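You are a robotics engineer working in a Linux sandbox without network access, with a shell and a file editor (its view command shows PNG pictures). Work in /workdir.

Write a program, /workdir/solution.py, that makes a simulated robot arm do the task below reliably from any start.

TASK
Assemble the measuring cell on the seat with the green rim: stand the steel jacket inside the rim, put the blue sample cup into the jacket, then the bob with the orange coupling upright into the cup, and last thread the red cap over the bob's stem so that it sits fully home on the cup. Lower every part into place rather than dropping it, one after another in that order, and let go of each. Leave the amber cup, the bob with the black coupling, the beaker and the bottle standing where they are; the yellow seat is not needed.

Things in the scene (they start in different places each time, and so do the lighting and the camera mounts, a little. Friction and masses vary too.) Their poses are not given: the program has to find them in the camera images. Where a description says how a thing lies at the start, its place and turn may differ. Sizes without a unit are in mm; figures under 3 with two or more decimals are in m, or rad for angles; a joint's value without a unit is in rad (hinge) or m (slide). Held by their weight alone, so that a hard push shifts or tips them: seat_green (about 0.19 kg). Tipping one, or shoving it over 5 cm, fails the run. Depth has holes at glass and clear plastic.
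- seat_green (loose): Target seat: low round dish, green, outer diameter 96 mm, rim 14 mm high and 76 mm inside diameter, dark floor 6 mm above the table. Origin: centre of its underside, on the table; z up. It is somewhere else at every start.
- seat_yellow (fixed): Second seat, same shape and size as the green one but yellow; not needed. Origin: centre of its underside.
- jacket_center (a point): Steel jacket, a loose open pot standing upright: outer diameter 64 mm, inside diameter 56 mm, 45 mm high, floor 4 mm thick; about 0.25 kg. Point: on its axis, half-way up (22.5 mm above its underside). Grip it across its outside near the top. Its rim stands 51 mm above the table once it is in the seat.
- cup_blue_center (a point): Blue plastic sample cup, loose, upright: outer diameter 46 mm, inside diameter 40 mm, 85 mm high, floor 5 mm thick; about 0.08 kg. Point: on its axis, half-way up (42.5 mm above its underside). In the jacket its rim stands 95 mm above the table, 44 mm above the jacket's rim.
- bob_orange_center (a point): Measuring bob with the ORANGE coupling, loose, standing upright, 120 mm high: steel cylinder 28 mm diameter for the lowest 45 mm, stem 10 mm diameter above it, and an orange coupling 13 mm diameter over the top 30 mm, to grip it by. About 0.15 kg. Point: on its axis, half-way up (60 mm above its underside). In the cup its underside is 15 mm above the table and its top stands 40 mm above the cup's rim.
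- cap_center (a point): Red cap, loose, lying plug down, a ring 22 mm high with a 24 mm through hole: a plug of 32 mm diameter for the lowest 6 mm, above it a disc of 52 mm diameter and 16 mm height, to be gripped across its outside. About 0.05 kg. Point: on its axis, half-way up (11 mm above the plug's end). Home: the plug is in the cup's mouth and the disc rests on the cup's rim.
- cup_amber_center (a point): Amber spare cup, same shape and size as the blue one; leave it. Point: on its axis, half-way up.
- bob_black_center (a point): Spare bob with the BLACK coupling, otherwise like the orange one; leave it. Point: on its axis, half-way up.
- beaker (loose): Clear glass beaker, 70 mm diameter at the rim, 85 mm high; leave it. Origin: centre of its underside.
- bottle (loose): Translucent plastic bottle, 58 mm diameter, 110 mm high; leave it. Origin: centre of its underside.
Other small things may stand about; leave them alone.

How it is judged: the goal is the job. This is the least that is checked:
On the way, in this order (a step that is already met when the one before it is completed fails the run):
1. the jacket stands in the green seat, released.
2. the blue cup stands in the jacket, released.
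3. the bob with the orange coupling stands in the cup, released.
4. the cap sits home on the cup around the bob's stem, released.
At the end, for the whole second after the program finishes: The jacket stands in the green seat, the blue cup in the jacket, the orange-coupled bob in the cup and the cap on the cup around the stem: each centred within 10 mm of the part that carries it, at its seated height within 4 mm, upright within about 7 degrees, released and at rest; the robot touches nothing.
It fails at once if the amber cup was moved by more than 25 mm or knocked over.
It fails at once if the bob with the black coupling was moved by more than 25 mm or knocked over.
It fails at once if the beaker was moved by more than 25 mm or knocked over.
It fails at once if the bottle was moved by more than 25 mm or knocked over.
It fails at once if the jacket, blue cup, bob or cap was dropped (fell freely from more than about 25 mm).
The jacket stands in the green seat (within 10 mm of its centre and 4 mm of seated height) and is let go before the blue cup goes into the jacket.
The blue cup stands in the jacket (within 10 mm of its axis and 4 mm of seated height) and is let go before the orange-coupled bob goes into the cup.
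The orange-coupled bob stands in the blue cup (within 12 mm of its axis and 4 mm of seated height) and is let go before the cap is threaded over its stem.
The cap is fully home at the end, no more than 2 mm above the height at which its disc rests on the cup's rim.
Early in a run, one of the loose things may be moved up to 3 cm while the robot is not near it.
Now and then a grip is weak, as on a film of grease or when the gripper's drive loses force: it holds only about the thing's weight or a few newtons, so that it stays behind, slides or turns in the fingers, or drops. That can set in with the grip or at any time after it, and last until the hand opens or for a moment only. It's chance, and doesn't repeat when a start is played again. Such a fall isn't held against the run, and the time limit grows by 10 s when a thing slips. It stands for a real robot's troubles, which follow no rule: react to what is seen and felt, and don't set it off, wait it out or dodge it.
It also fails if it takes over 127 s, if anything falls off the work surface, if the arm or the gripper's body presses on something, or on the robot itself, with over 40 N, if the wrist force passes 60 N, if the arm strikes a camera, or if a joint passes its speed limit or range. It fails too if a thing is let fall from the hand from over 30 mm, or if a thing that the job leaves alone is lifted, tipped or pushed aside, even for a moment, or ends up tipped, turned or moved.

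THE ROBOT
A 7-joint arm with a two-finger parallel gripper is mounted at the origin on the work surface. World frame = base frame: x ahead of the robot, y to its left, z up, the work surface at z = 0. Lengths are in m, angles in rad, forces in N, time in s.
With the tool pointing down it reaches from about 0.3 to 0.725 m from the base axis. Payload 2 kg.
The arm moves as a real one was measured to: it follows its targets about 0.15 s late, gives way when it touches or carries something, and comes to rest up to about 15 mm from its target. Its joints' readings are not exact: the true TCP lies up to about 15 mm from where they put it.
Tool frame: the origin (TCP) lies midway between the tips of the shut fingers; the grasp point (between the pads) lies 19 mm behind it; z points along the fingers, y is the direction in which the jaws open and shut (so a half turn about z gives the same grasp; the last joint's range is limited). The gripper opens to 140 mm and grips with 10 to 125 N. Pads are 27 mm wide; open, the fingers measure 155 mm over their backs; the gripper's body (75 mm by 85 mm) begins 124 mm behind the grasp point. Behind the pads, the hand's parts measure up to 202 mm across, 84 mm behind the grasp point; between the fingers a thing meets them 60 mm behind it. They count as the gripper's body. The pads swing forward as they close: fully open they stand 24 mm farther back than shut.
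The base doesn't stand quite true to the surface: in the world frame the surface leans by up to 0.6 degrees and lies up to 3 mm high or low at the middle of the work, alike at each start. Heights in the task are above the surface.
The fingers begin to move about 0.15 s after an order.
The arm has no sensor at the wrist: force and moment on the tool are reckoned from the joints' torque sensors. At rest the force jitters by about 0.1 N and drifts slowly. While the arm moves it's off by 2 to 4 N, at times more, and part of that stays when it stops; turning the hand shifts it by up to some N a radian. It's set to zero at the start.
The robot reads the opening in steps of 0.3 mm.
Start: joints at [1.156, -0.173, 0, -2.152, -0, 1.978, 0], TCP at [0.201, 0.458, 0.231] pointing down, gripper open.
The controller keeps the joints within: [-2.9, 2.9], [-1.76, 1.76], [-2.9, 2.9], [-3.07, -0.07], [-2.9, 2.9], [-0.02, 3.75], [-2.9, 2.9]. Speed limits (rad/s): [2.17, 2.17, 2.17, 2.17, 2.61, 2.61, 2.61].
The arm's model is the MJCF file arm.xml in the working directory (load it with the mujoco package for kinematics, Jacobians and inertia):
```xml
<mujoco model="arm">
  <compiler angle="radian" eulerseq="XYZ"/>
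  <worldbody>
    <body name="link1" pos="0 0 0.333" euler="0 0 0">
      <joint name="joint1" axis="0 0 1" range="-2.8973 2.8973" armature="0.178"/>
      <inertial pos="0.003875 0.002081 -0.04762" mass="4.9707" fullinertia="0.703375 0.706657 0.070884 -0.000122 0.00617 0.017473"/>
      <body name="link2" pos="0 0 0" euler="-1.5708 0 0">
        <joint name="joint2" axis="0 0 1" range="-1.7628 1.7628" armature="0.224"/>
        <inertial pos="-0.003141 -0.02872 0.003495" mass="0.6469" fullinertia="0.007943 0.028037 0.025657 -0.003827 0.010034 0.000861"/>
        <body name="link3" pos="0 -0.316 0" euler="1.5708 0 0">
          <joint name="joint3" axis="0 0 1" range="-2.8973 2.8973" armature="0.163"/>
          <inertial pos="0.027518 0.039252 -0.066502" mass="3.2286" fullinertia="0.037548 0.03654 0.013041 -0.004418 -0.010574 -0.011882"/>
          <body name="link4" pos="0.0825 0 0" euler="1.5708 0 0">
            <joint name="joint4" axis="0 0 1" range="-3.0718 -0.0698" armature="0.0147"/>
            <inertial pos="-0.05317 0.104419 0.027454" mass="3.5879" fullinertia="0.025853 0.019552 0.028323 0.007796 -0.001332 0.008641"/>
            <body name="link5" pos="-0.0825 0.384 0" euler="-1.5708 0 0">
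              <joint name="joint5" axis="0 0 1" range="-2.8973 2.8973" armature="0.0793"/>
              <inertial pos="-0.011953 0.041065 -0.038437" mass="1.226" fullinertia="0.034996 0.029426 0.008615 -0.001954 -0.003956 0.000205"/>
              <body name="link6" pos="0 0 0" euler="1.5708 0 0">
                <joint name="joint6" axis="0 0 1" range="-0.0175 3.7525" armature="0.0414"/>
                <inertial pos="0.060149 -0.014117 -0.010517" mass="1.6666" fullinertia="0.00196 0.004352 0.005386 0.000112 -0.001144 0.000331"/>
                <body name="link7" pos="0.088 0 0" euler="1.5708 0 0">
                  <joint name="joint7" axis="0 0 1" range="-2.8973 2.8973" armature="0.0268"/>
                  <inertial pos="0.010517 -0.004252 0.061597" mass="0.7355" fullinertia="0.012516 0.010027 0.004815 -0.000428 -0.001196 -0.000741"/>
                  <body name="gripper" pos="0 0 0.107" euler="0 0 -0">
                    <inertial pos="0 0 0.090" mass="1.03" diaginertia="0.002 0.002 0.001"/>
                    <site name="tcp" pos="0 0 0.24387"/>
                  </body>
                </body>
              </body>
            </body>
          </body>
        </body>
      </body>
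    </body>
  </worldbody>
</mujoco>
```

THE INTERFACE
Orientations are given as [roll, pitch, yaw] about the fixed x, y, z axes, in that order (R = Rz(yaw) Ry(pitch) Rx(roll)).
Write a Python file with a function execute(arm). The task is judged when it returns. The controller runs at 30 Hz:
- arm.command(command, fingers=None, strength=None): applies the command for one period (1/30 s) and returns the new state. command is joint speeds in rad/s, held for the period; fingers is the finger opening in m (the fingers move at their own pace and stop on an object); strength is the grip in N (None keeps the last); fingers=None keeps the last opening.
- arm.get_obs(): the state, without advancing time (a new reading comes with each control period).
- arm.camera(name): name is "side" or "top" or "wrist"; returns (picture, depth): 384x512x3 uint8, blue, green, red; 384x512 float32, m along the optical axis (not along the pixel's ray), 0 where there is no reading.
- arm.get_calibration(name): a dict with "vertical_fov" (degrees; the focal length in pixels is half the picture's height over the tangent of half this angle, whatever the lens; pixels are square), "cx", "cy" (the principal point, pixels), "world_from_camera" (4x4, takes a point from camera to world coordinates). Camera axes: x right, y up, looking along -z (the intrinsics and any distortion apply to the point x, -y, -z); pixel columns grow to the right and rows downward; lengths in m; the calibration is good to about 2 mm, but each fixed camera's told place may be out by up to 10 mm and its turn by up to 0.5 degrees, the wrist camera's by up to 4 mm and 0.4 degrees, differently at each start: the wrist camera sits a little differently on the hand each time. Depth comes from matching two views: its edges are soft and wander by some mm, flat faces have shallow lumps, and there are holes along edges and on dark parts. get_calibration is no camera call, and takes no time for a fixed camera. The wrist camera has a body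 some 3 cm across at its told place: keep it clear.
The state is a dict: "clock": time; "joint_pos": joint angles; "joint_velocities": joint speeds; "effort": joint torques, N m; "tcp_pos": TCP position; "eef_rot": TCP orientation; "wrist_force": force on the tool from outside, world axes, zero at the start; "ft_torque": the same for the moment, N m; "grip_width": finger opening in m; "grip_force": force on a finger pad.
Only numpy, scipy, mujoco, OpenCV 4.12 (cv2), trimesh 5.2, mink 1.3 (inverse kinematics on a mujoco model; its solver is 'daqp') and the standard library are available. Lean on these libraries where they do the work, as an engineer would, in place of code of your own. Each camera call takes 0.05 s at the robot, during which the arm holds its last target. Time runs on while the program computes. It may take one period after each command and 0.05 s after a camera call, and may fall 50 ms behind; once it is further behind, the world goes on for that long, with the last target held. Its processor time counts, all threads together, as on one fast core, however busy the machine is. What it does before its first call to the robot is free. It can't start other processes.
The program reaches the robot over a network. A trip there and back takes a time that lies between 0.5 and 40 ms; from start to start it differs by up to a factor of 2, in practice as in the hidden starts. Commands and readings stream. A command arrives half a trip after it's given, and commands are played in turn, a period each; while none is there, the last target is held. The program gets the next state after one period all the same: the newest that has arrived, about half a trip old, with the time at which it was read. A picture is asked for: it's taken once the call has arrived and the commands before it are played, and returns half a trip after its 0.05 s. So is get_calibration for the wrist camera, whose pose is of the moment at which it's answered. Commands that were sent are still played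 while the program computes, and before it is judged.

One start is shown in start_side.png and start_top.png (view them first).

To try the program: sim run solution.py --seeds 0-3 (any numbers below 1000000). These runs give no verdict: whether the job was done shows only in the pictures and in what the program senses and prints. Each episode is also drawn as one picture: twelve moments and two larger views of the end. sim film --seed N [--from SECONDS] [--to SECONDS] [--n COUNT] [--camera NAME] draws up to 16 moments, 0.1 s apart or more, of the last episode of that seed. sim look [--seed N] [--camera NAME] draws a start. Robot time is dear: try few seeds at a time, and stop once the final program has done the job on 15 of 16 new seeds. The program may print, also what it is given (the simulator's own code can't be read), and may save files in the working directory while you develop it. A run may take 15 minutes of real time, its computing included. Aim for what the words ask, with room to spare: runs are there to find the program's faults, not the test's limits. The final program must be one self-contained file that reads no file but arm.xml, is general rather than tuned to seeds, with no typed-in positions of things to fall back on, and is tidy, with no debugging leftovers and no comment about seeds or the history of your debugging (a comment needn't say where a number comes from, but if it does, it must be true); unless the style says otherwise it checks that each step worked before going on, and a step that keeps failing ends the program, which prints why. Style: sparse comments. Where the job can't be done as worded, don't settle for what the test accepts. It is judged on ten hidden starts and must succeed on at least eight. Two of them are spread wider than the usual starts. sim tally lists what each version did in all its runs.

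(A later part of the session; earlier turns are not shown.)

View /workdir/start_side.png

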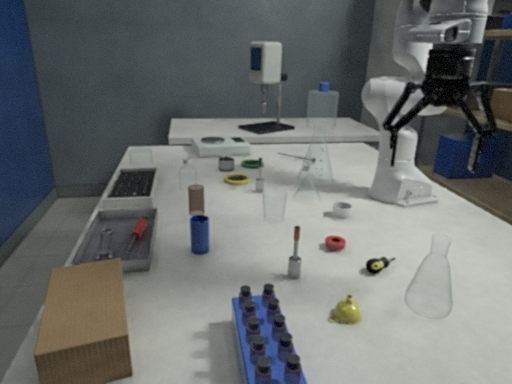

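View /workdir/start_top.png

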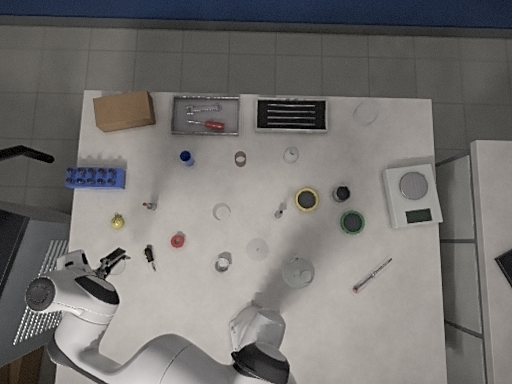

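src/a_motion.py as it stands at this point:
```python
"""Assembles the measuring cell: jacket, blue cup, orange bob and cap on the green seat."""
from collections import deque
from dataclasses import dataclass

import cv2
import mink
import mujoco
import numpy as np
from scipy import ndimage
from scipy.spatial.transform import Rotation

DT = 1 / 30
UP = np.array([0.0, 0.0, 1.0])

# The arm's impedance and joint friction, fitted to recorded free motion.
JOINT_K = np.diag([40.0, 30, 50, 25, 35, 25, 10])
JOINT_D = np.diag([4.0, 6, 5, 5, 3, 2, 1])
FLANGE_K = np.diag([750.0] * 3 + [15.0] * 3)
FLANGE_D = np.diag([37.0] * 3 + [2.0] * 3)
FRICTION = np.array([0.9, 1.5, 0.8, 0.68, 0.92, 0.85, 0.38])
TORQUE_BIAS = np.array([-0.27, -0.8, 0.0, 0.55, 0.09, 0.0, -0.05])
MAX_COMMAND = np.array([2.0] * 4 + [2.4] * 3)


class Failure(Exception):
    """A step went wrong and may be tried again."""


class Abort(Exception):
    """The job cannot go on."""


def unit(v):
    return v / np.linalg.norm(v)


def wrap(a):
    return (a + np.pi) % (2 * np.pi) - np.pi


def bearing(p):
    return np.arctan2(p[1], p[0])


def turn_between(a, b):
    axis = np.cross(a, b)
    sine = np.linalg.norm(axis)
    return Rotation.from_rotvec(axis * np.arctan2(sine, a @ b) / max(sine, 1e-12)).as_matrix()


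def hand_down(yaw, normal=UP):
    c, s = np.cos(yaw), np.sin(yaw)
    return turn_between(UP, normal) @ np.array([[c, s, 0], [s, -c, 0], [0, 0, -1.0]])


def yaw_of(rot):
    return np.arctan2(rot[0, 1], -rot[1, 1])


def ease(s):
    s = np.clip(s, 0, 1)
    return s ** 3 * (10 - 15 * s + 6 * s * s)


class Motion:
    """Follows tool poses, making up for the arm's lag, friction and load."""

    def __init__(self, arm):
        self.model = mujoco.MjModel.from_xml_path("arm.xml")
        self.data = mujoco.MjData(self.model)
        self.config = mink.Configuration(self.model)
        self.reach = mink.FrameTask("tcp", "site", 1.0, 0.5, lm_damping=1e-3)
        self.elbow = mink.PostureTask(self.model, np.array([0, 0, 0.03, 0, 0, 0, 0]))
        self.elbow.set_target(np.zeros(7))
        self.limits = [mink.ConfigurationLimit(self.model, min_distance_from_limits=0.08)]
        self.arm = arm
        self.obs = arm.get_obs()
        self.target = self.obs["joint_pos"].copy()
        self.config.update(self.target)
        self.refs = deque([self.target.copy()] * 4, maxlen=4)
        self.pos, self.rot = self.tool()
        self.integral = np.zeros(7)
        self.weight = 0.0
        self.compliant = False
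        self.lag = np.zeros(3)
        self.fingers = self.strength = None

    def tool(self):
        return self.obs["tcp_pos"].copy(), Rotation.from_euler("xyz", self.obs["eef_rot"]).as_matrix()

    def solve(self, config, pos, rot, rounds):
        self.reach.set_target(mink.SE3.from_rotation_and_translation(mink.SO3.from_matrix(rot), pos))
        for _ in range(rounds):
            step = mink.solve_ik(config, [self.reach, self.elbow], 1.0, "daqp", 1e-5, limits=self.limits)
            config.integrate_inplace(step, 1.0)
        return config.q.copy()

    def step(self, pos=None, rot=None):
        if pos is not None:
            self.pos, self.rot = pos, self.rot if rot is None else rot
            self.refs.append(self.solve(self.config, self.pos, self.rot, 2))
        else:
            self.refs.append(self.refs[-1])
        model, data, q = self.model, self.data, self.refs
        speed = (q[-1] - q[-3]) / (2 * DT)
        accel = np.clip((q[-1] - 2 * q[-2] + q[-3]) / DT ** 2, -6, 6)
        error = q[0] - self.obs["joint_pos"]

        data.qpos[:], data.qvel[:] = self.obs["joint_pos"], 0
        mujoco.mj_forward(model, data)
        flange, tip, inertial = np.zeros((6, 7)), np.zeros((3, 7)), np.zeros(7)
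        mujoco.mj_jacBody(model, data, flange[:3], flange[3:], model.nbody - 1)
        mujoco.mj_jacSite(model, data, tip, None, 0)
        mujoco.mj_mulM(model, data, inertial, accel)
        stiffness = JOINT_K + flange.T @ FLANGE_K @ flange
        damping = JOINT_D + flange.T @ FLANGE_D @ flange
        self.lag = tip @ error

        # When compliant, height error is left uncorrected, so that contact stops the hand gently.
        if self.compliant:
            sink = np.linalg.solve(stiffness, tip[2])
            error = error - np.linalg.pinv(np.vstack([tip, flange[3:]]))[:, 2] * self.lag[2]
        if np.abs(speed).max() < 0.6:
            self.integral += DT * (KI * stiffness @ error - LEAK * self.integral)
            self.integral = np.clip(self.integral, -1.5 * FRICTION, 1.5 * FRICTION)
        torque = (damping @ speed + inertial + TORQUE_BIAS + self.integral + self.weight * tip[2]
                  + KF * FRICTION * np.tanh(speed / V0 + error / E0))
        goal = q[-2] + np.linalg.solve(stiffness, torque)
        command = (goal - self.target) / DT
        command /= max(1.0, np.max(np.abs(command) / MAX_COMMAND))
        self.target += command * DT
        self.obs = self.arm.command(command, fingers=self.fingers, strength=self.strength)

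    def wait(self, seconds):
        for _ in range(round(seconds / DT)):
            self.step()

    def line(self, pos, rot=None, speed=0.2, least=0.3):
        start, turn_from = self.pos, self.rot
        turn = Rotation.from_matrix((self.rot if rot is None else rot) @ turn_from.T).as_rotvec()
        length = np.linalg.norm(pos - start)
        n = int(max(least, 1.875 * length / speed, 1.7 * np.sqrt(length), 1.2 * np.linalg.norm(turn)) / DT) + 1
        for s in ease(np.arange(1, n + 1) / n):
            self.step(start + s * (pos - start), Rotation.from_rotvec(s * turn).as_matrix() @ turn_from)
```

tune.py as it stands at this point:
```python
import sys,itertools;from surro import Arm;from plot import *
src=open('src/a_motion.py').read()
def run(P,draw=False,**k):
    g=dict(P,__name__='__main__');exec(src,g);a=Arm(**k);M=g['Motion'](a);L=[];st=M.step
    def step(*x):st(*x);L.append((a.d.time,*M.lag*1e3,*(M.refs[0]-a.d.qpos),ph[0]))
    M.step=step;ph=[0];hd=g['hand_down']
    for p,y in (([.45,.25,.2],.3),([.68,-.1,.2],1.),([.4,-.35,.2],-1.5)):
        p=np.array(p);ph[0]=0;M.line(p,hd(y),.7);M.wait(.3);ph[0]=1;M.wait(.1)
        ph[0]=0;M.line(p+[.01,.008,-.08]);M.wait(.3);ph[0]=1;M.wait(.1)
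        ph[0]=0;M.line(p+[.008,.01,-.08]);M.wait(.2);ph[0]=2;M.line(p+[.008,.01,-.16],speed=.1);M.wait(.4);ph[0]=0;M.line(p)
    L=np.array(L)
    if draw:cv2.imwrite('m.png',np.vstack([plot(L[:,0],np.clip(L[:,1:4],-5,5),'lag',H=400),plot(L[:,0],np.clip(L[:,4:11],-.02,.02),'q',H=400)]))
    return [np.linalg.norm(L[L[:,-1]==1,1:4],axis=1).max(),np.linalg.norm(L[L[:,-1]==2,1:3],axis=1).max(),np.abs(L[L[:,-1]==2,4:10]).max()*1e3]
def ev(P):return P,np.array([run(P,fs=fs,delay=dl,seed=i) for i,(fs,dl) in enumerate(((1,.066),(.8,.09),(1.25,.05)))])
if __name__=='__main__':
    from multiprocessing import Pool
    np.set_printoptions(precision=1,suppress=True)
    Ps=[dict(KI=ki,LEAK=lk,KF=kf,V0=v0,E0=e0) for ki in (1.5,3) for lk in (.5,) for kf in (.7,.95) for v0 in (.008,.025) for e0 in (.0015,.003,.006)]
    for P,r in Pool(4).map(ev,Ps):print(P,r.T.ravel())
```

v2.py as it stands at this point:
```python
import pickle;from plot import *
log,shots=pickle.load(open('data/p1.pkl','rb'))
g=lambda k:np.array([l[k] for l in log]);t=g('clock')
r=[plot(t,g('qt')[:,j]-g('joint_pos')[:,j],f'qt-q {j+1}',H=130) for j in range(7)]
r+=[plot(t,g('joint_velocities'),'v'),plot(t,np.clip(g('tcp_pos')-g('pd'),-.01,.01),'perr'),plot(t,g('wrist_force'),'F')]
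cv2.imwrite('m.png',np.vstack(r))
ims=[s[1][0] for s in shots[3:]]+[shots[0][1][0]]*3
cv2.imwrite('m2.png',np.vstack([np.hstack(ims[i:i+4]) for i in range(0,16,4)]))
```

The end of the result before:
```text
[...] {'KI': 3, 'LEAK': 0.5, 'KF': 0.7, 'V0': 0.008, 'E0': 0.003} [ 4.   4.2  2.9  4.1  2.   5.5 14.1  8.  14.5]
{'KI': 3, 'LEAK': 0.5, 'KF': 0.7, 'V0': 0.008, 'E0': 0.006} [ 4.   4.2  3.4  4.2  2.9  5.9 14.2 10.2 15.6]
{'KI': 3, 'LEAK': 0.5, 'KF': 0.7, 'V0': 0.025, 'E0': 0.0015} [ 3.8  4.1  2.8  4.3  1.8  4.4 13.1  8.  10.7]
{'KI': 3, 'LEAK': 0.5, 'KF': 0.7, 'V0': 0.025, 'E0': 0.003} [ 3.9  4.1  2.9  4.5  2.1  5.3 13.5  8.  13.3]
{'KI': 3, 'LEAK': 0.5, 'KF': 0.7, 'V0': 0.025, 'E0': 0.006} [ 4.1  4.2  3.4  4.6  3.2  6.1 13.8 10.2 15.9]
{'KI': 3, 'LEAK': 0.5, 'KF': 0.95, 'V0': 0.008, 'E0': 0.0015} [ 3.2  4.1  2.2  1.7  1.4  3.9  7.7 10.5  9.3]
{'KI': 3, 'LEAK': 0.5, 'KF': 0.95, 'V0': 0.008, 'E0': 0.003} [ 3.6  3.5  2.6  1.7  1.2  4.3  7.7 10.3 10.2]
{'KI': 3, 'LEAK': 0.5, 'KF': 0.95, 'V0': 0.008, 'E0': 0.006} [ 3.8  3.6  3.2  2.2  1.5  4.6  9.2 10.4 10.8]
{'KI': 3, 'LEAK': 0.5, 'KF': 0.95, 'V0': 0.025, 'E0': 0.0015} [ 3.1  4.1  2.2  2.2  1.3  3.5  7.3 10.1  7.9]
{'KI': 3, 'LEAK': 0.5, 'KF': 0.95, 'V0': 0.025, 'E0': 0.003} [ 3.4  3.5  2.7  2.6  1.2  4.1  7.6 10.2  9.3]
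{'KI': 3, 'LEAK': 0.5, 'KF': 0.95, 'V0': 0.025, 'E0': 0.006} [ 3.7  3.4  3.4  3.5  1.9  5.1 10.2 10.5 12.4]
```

```bash
cd /workdir; python -c "
from tune import *
print(run(dict(KI=1.5,LEAK=.5,KF=.95,V0=.02,E0=.0015),True,delay=.066))"
```

View /workdir/m.png

```text
[np.float64(2.6008524469203347), np.float64(1.8003324035673913), np.float64(5.232205292228009)]
```

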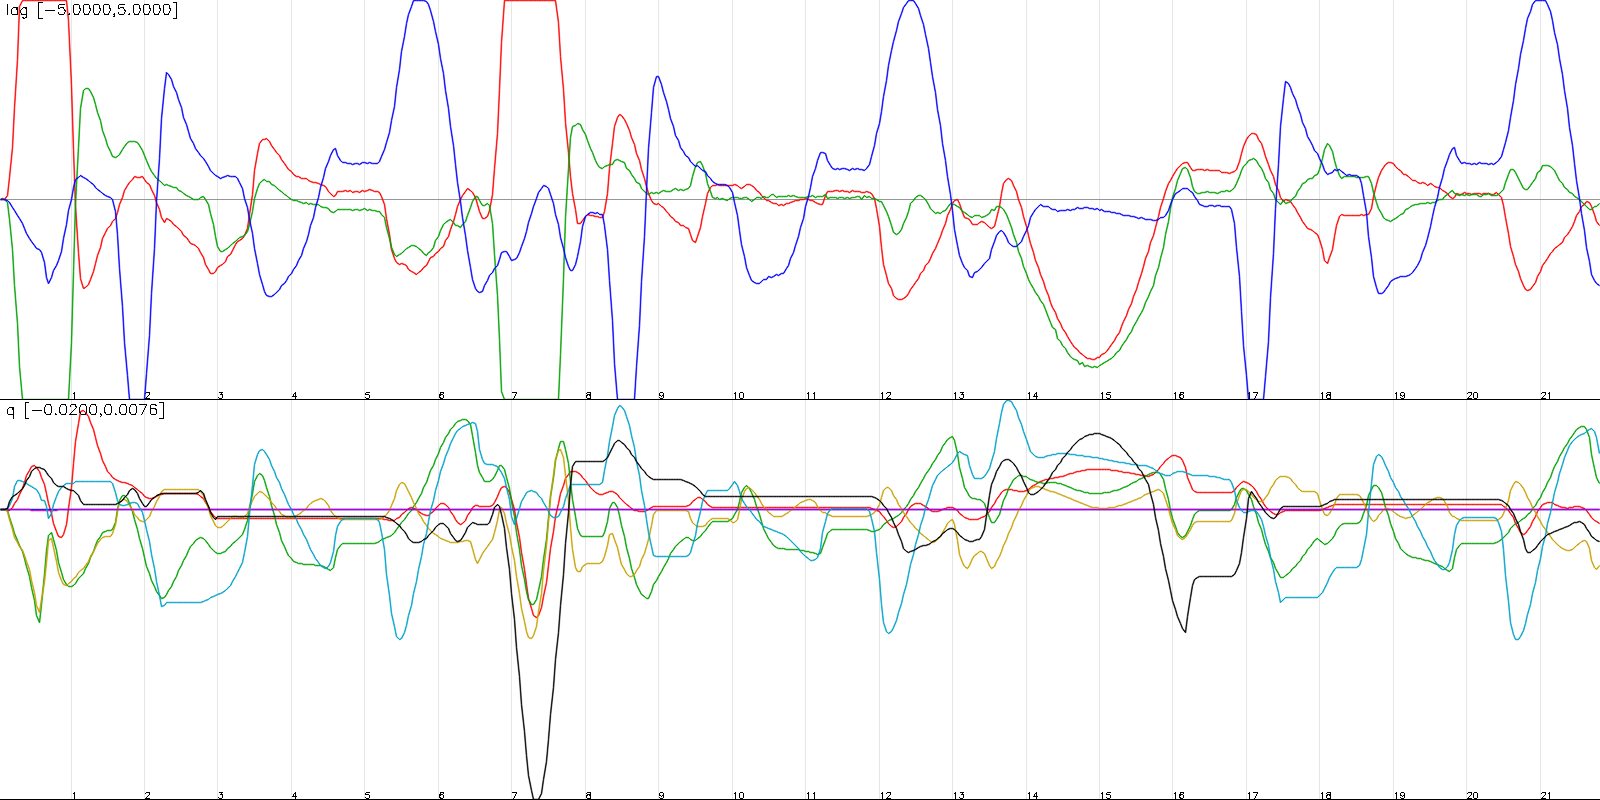

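```bash
cd /workdir; sed -i 's/\* 4, maxlen=4/* 5, maxlen=5/; s/torque = (damping @ speed/torque = (KP * stiffness @ error + damping @ speed/' src/a_motion.py
sed -i 's/Ps=\[.*/Ps=[dict(KI=ki,LEAK=lk,KF=kf,V0=v0,E0=e0,KP=kp) for ki in (1.5,3) for lk in (.3,1) for kf in (.85,1) for v0 in (.015,) for e0 in (.001,.002) for kp in (0,.3)]/; s/(.8,.09),(1.25,.05)/(.8,.085),(1.25,.05)/' tune.py; OMP_NUM_THREADS=1 python tune.py
```

```text
{'KI': 1.5, 'LEAK': 0.3, 'KF': 0.85, 'V0': 0.015, 'E0': 0.001, 'KP': 0} [0.9 2.3 2.6 0.7 0.6 1.8 7.3 6.  8.6]
{'KI': 1.5, 'LEAK': 0.3, 'KF': 0.85, 'V0': 0.015, 'E0': 0.001, 'KP': 0.3} [0.9 1.  1.8 0.7 0.6 1.6 7.1 6.3 8.3]
{'KI': 1.5, 'LEAK': 0.3, 'KF': 0.85, 'V0': 0.015, 'E0': 0.002, 'KP': 0} [1.1 2.3 2.8 0.6 1.  1.8 7.7 5.6 9.4]
{'KI': 1.5, 'LEAK': 0.3, 'KF': 0.85, 'V0': 0.015, 'E0': 0.002, 'KP': 0.3} [1.2 1.3 2.  0.7 1.  1.5 7.5 6.1 8.4]
{'KI': 1.5, 'LEAK': 0.3, 'KF': 1, 'V0': 0.015, 'E0': 0.001, 'KP': 0} [1.  2.4 2.1 0.4 1.6 1.2 8.1 9.3 9.4]
{'KI': 1.5, 'LEAK': 0.3, 'KF': 1, 'V0': 0.015, 'E0': 0.001, 'KP': 0.3} [0.9 2.4 1.4 0.3 1.4 1.1 7.5 8.6 8.8]
{'KI': 1.5, 'LEAK': 0.3, 'KF': 1, 'V0': 0.015, 'E0': 0.002, 'KP': 0} [1.3 2.  2.3 0.7 1.5 1.2 8.4 9.1 9.9]
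{'KI': 1.5, 'LEAK': 0.3, 'KF': 1, 'V0': 0.015, 'E0': 0.002, 'KP': 0.3} [0.8 2.  1.7 0.8 1.5 1.1 7.9 8.3 9. ]
{'KI': 1.5, 'LEAK': 1, 'KF': 0.85, 'V0': 0.015, 'E0': 0.001, 'KP': 0} [1.3 1.9 2.7 0.9 0.6 2.4 7.4 5.5 8.2]
{'KI': 1.5, 'LEAK': 1, 'KF': 0.85, 'V0': 0.015, 'E0': 0.001, 'KP': 0.3} [1.3 1.  1.9 0.8 0.6 2.  7.6 5.9 6.7]
{'KI': 1.5, 'LEAK': 1, 'KF': 0.85, 'V0': 0.015, 'E0': 0.002, 'KP': 0} [1.3 2.  2.8 0.9 1.1 2.4 6.9 5.3 8.5]
{'KI': 1.5, 'LEAK': 1, 'KF': 0.85, 'V0': 0.015, 'E0': 0.002, 'KP': 0.3} [1.2 1.1 2.  0.8 1.  2.  7.1 5.8 7.1]
{'KI': 1.5, 'LEAK': 1, 'KF': 1, 'V0': 0.015, 'E0': 0.001, 'KP': 0} [1.  2.1 2.1 0.5 1.7 1.6 8.  9.  7.7]
{'KI': 1.5, 'LEAK': 1, 'KF': 1, 'V0': 0.015, 'E0': 0.001, 'KP': 0.3} [1.1 2.4 1.4 0.4 1.5 1.4 7.8 8.6 7.5]
{'KI': 1.5, 'LEAK': 1, 'KF': 1, 'V0': 0.015, 'E0': 0.002, 'KP': 0} [1.2 1.6 2.3 0.7 1.5 1.8 7.7 8.7 7.9]
{'KI': 1.5, 'LEAK': 1, 'KF': 1, 'V0': 0.015, 'E0': 0.002, 'KP': 0.3} [1.  1.9 1.7 0.6 1.6 1.5 7.6 8.2 7.6]
{'KI': 3, 'LEAK': 0.3, 'KF': 0.85, 'V0': 0.015, 'E0': 0.001, 'KP': 0} [ 1.2  2.2  1.9  0.9  0.7  1.8  7.7  6.9 10.2]
{'KI': 3, 'LEAK': 0.3, 'KF': 0.85, 'V0': 0.015, 'E0': 0.001, 'KP': 0.3} [1.1 1.5 1.1 0.8 0.5 1.4 7.7 6.8 9.6]
{'KI': 3, 'LEAK': 0.3, 'KF': 0.85, 'V0': 0.015, 'E0': 0.002, 'KP': 0} [ 1.3  2.4  2.3  1.2  1.1  1.9  8.   7.3 10.8]
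{'KI': 3, 'LEAK': 0.3, 'KF': 0.85, 'V0': 0.015, 'E0': 0.002, 'KP': 0.3} [1.2 0.8 1.4 1.  0.8 1.5 7.4 6.8 9. ]
{'KI': 3, 'LEAK': 0.3, 'KF': 1, 'V0': 0.015, 'E0': 0.001, 'KP': 0} [1.3 3.2 1.9 0.6 1.2 1.  8.  9.7 9.9]
{'KI': 3, 'LEAK': 0.3, 'KF': 1, 'V0': 0.015, 'E0': 0.001, 'KP': 0.3} [1.  2.9 1.1 0.5 1.7 1.  7.5 9.2 9.1]
{'KI': 3, 'LEAK': 0.3, 'KF': 1, 'V0': 0.015, 'E0': 0.002, 'KP': 0} [ 1.6  2.4  2.3  1.   1.5  1.3  8.4  8.9 10.1]
{'KI': 3, 'LEAK': 0.3, 'KF': 1, 'V0': 0.015, 'E0': 0.002, 'KP': 0.3} [0.8 2.5 1.5 0.7 1.1 1.  7.9 7.8 9.3]
{'KI': 3, 'LEAK': 1, 'KF': 0.85, 'V0': 0.015, 'E0': 0.001, 'KP': 0} [1.2 1.9 1.9 0.9 0.6 2.2 7.9 6.5 8.3]
{'KI': 3, 'LEAK': 1, 'KF': 0.85, 'V0': 0.015, 'E0': 0.001, 'KP': 0.3} [1.3 1.5 1.2 0.8 0.6 1.8 8.  6.5 7.6]
{'KI': 3, 'LEAK': 1, 'KF': 0.85, 'V0': 0.015, 'E0': 0.002, 'KP': 0} [1.2 1.9 2.2 0.9 0.9 2.3 7.5 6.8 9.6]
{'KI': 3, 'LEAK': 1, 'KF': 0.85, 'V0': 0.015, 'E0': 0.002, 'KP': 0.3} [1.3 1.1 1.4 0.7 0.9 1.9 7.2 6.4 7.9]
{'KI': 3, 'LEAK': 1, 'KF': 1, 'V0': 0.015, 'E0': 0.001, 'KP': 0} [1.2 2.9 1.8 0.5 1.7 1.4 7.6 9.7 8.5]
{'KI': 3, 'LEAK': 1, 'KF': 1, 'V0': 0.015, 'E0': 0.001, 'KP': 0.3} [1.1 2.9 1.2 0.5 1.8 1.3 8.2 9.  8.2]
{'KI': 3, 'LEAK': 1, 'KF': 1, 'V0': 0.015, 'E0': 0.002, 'KP': 0} [1.5 2.1 2.1 0.7 1.6 1.7 7.8 8.8 8.5]
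{'KI': 3, 'LEAK': 1, 'KF': 1, 'V0': 0.015, 'E0': 0.002, 'KP': 0.3} [1.  2.3 1.4 0.6 1.1 1.4 7.7 8.  8.2]
```

```bash
cd /workdir; sed -i 's/KI \* stiffness/2.0 * stiffness/; s/LEAK \*/0.3 */; s/KP \*/0.3 */; s/KF \*/0.85 */; s/V0/0.015/; s/E0/0.0012/' src/a_motion.py
cat src/a_motion.py > probe3.py; cat >> probe3.py <<'E'
import pickle,zlib
def execute(arm):
    M=Motion(arm);shots=[];log=[];st=M.step
    def step(*a):st(*a);log.append(dict(M.obs,qt=M.target.copy(),lag=M.lag))
    M.step=step
    def shot(tag,n='wrist'):
        shots.append((tag,arm.camera(n),arm.get_calibration(n),arm.get_obs()))
    shot('top','top');shot('side','side');shot('start')
    for a in (.7,.25,-.2,-.65):
        M.line(np.array([.62*np.cos(a),.62*np.sin(a),.28]),hand_down(a),.6);M.wait(.3);shot(a);print(np.round(M.lag*1e3,1),M.obs['joint_velocities'].round(3))
    M.fingers=0;M.wait(1.1);shot('shut')
    k=zlib.crc32(shots[0][2]['world_from_camera'].tobytes())%10000;print(k,M.obs['clock'])
    pickle.dump((log,shots),open(f'data/s{k}.pkl','wb'))
E
sim run probe3.py --seeds 1-5
```

```text
seed 1: ran (7.64 s)
  peaks (forces smoothed over 0.04 s; joint_speed as a share of its limit): {'wrist_N': 3.49, 'joint_speed': 0.55}
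  printed:
    [-0.3 -0.5  0.3] [-0.002  0.013 -0.001  0.001 -0.004 -0.004 -0.001]
    [-0.7  0.1  0.9] [ 0.001  0.     0.01  -0.002  0.     0.002 -0.001]
    [-0.5  0.4  0.8] [ 0.002 -0.001 -0.    -0.001 -0.002  0.001  0.001]
    [-0.2  0.5  0.8] [ 0.     0.002  0.    -0.003 -0.001 -0.001 -0.001]
    3307 6.2917
seed 2: ran (7.64 s)
  peaks (forces smoothed over 0.04 s; joint_speed as a share of its limit): {'wrist_N': 3.49, 'joint_speed': 0.55}
  printed:
    [-0.3 -0.5  0.3] [-0.003  0.012 -0.002  0.002 -0.001 -0.004 -0.   ]
    [-0.7  0.1  0.9] [-0.002  0.005  0.009  0.002 -0.002  0.001  0.001]
    [-0.5  0.4  0.8] [0.002 0.001 0.    0.001 0.001 0.    0.001]
    [-0.2  0.5  0.8] [ 0.    -0.     0.    -0.    -0.001 -0.003  0.   ]
    8831 6.2917
seed 3: ran (7.64 s)
  peaks (forces smoothed over 0.04 s; joint_speed as a share of its limit): {'wrist_N': 3.49, 'joint_speed': 0.55}
  printed:
    [-0.3 -0.5  0.3] [-0.002  0.013 -0.006 -0.002 -0.    -0.002  0.002]
    [-0.7  0.1  0.9] [-0.001  0.001  0.01  -0.    -0.003  0.002 -0.   ]
    [-0.5  0.4  0.8] [-0.002  0.     0.001  0.001  0.     0.002  0.003]
    [-0.2  0.5  0.8] [ 0.002  0.001  0.004  0.002 -0.001 -0.002  0.002]
    137 6.2917
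seed 4: ran (7.64 s)
  peaks (forces smoothed over 0.04 s; joint_speed as a share of its limit): {'wrist_N': 3.49, 'joint_speed': 0.55}
  printed:
    [-0.3 -0.5  0.3] [ 0.001  0.013 -0.001 -0.003 -0.    -0.002 -0.   ]
    [-0.7  0.1  0.9] [-0.     0.004  0.006  0.002 -0.001  0.002 -0.003]
    [-0.5  0.4  0.8] [ 0.004  0.002  0.002  0.     0.001 -0.001  0.001]
    [-0.2  0.5  0.8] [ 0.001 -0.002  0.001 -0.003 -0.002 -0.001  0.001]
    3314 6.2917
seed 5: ran (7.64 s)
  peaks (forces smoothed over 0.04 s; joint_speed as a share of its limit): {'wrist_N': 3.49, 'joint_speed': 0.55}
  printed:
    [-0.3 -0.5  0.3] [-0.001  0.014 -0.004 -0.    -0.003 -0.001  0.   ]
    [-0.7  0.1  0.9] [ 0.     0.     0.01   0.001 -0.002  0.003  0.002]
    [-0.5  0.4  0.8] [ 0.004  0.002 -0.     0.     0.001 -0.     0.   ]
    [-0.2  0.5  0.8] [ 0.004 -0.001 -0.001 -0.    -0.001 -0.004  0.001]
    8457 6.2917
seed 1 drawn, picture: /workdir/pics/film_8_1.png
seed 2 drawn, picture: /workdir/pics/film_8_2.png
seed 3 drawn, picture: /workdir/pics/film_8_3.png
seed 4 drawn, picture: /workdir/pics/film_8_4.png
seed 5 drawn, picture: /workdir/pics/film_8_5.png
5 run
```

```bash
cd /workdir; cat > src/b_view.py <<'E'


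class View:
    """One RGB-D picture, with the table plane as this picture shows it."""

    def __init__(self, picture, depth, calibration, shift=np.zeros(3), tool=None):
        self.picture, self.depth, self.tool = picture, depth, tool
        self.focal = depth.shape[0] / 2 / np.tan(np.radians(calibration["vertical_fov"]) / 2)
        self.centre = np.array([calibration["cx"], calibration["cy"]])
        pose = np.asarray(calibration["world_from_camera"])
        self.rot, self.eye = pose[:3, :3] * [1, -1, -1], pose[:3, 3] + shift
        rows, cols = np.indices(depth.shape, dtype=np.float32)
        local = cv2.merge([(cols - np.float32(self.centre[0])) * depth / np.float32(self.focal),
                           (rows - np.float32(self.centre[1])) * depth / np.float32(self.focal), depth])
        self.points = cv2.transform(local, np.c_[self.rot, self.eye])
        self.valid = depth > 0
        self.hsv = cv2.cvtColor(cv2.GaussianBlur(picture, (3, 3), 0.7), cv2.COLOR_BGR2HSV)
        self.fit_table()
        self.height = cv2.transform(self.points, np.r_[self.normal, -self.level][None])

    def fit_table(self):
        p = self.points[::6, ::6][self.valid[::6, ::6]].astype(float)
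        p = p[(np.abs(p[:, 2]) < 0.05) & (np.hypot(p[:, 0], p[:, 1]) < 0.95) & (p[:, 0] > 0)]
        if len(p) < 200:
            raise Abort("the table is not in view")
        a = np.c_[p[:, :2], np.ones(len(p))]
        plane = np.array([0, 0, np.median(p[:, 2])])
        for band in (0.025, 0.012, 0.007, 0.004, 0.003):
            near = np.abs(p[:, 2] - a @ plane) < band
            plane = np.linalg.lstsq(a[near], p[near, 2], rcond=None)[0]
        self.normal = unit(np.r_[-plane[:2], 1])
        self.level = plane[2] * self.normal[2]
        self.brightness = np.median(self.hsv[::6, ::6, 2])
        self.upright = turn_between(self.normal, UP)
        self.foot = self.eye - self.normal * (self.normal @ self.eye - self.level)

    def project(self, points):
        local = (points - self.eye) @ self.rot
        return local[..., :2] / local[..., 2:] * self.focal + self.centre, local[..., 2]

    def to_table(self, points):
        """To map coordinates, in which the table is level at z = 0."""
        return (points - self.foot) @ self.upright.T + [*self.eye[:2], 0]

    def from_table(self, points):
        return (points - np.array([*self.eye[:2], 0])) @ self.upright + self.foot
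E
cat > dev.py <<'E'
import pickle,glob,time
for f in sorted(glob.glob('src/[a-y]_*.py')):exec(open(f).read())
np.set_printoptions(precision=4,suppress=True,linewidth=170)
def tool(o):return o['tcp_pos'],Rotation.from_euler('xyz',o['eef_rot']).as_matrix()
def load(f):
    return [(s[0],View(*s[1],s[2],tool=tool(s[3]))) for s in pickle.load(open(f,'rb'))[1]]
def hm(v,lo=-.01,hi=.13):
    h=cv2.applyColorMap(np.clip((v.height-lo)/(hi-lo)*255,0,255).astype(np.uint8),cv2.COLORMAP_TURBO);h[~v.valid]=0;return h
def grid(ims,n):
    ims=list(ims)+[np.zeros_like(ims[0])]*(-len(ims)%n);return np.vstack([np.hstack(ims[i:i+n]) for i in range(0,len(ims),n)])
SF=['data/s3307.pkl','data/s8831.pkl','data/s137.pkl','data/s3314.pkl','data/s8457.pkl']
E
python -c "
exec(open('dev.py').read())
ims=[]
for f in SF[1:4:2]:
    V=load(f);ims+=[v.picture for _,v in V[3:7]]+[hm(v) for _,v in V[3:7]]
cv2.imwrite('m.png',grid(ims,4))
for f in SF+['data/p1.pkl']:
    for t,v in load(f):print(t,v.normal,v.foot[2].round(4),np.std(v.height[v.valid&(abs(v.height)<.004)]).round(4))
"
```

View /workdir/m.png

```text
top [0.0031 0.0012 1.    ] -0.0058 0.0021
side [0.006  0.0091 0.9999] -0.0151 0.0014
start [-0.0207 -0.0001  0.9998] 0.0023 0.0009
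0.7 [-0.0239  0.0124  0.9996] 0.0027 0.001
0.25 [-0.0205  0.0236  0.9995] 0.0044 0.0011
-0.2 [-0.0108  0.0321  0.9994] 0.0065 0.001
-0.65 [0.001  0.0357 0.9994] 0.0087 0.0009
shut [0.001  0.0358 0.9994] 0.0088 0.001
top [0.0014 0.0059 1.    ] 0.0094 0.002
side [-0.0036  0.0049  1.    ] -0.012 0.0014
start [-0.0158 -0.0001  0.9999] 0.0013 0.0009
0.7 [-0.0197  0.0103  0.9998] 0.0016 0.001
0.25 [-0.0177  0.0197  0.9997] 0.0034 0.0011
-0.2 [-0.0097  0.0273  0.9996] 0.0054 0.001
-0.65 [-0.0001  0.031   0.9995] 0.0076 0.0009
shut [-0.0003  0.0312  0.9995] 0.0077 0.0009
top [0.0049 0.0151 0.9999] 0.0063 0.0021
side [0.0001 0.0157 0.9999] -0.0128 0.0014
start [-0.0225  0.0004  0.9997] 0.003 0.0009
0.7 [-0.025   0.0138  0.9996] 0.0033 0.001
0.25 [-0.0215  0.0249  0.9995] 0.0051 0.0011
-0.2 [-0.0105  0.0336  0.9994] 0.0071 0.001
-0.65 [0.0019 0.0371 0.9993] 0.0093 0.0009
shut [0.0016 0.0373 0.9993] 0.0093 0.0009
top [0.004  0.0064 1.    ] -0.0071 0.0021
side [0.0068 0.0056 1.    ] -0.0167 0.0013
start [-0.0206 -0.0005  0.9998] -0.0004 0.0009
0.7 [-0.024   0.012   0.9996] 0.0001 0.001
0.25 [-0.0207  0.0231  0.9995] 0.0018 0.0011
-0.2 [-0.0114  0.0317  0.9994] 0.0039 0.001
-0.65 [0.0006 0.0358 0.9994] 0.0061 0.0009
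shut [0.0005 0.0356 0.9994] 0.0061 0.0009
top [0.0025 0.0089 1.    ] -0.0046 0.0021
side [0.0001 0.0042 1.    ] -0.0108 0.0014
start [-0.0182  0.0014  0.9998] 0.0013 0.0009
0.7 [-0.0213  0.0124  0.9997] 0.0018 0.001
0.25 [-0.0182  0.0221  0.9996] 0.0035 0.0011
-0.2 [-0.0095  0.0297  0.9995] 0.0056 0.001
-0.65 [0.0015 0.033  0.9995] 0.0078 0.0009
shut [0.0013 0.0332 0.9994] 0.0078 0.001
top [0.0049 0.0093 0.9999] 0.0058 0.0021
side [0.01   0.0052 0.9999] -0.0179 0.0013
start [-0.0244  0.002   0.9997] 0.0018 0.0009
shut [-0.0245  0.0018  0.9997] 0.0018 0.0009
jacket_hi [-0.0226  0.0183  0.9996] 0.0028 0.0009
jacket_lo [-0.0206  0.0153  0.9997] 0.0026 0.0008
jacket_rot [-0.0216  0.0059  0.9997] 0.0043 0.0008
cap_hi [-0.0087  0.0343  0.9994] 0.006 0.0009
cap_lo [-0.0085  0.0341  0.9994] 0.0055 0.0008
bob_hi [-0.005   0.0358  0.9993] 0.0058 0.0009
bob_lo [-0.0057  0.0342  0.9994] 0.0058 0.0008
cup_hi [0.0025 0.0361 0.9993] 0.0069 0.0008
cup_lo [0.0018 0.0348 0.9994] 0.0063 0.0008
seat_hi [0.0033 0.038  0.9993] 0.0083 0.0009
seat_lo [0.0017 0.0367 0.9993] 0.0079 0.0007
seat_rot [-0.0073  0.0342  0.9994] 0.0112 0.0007
```

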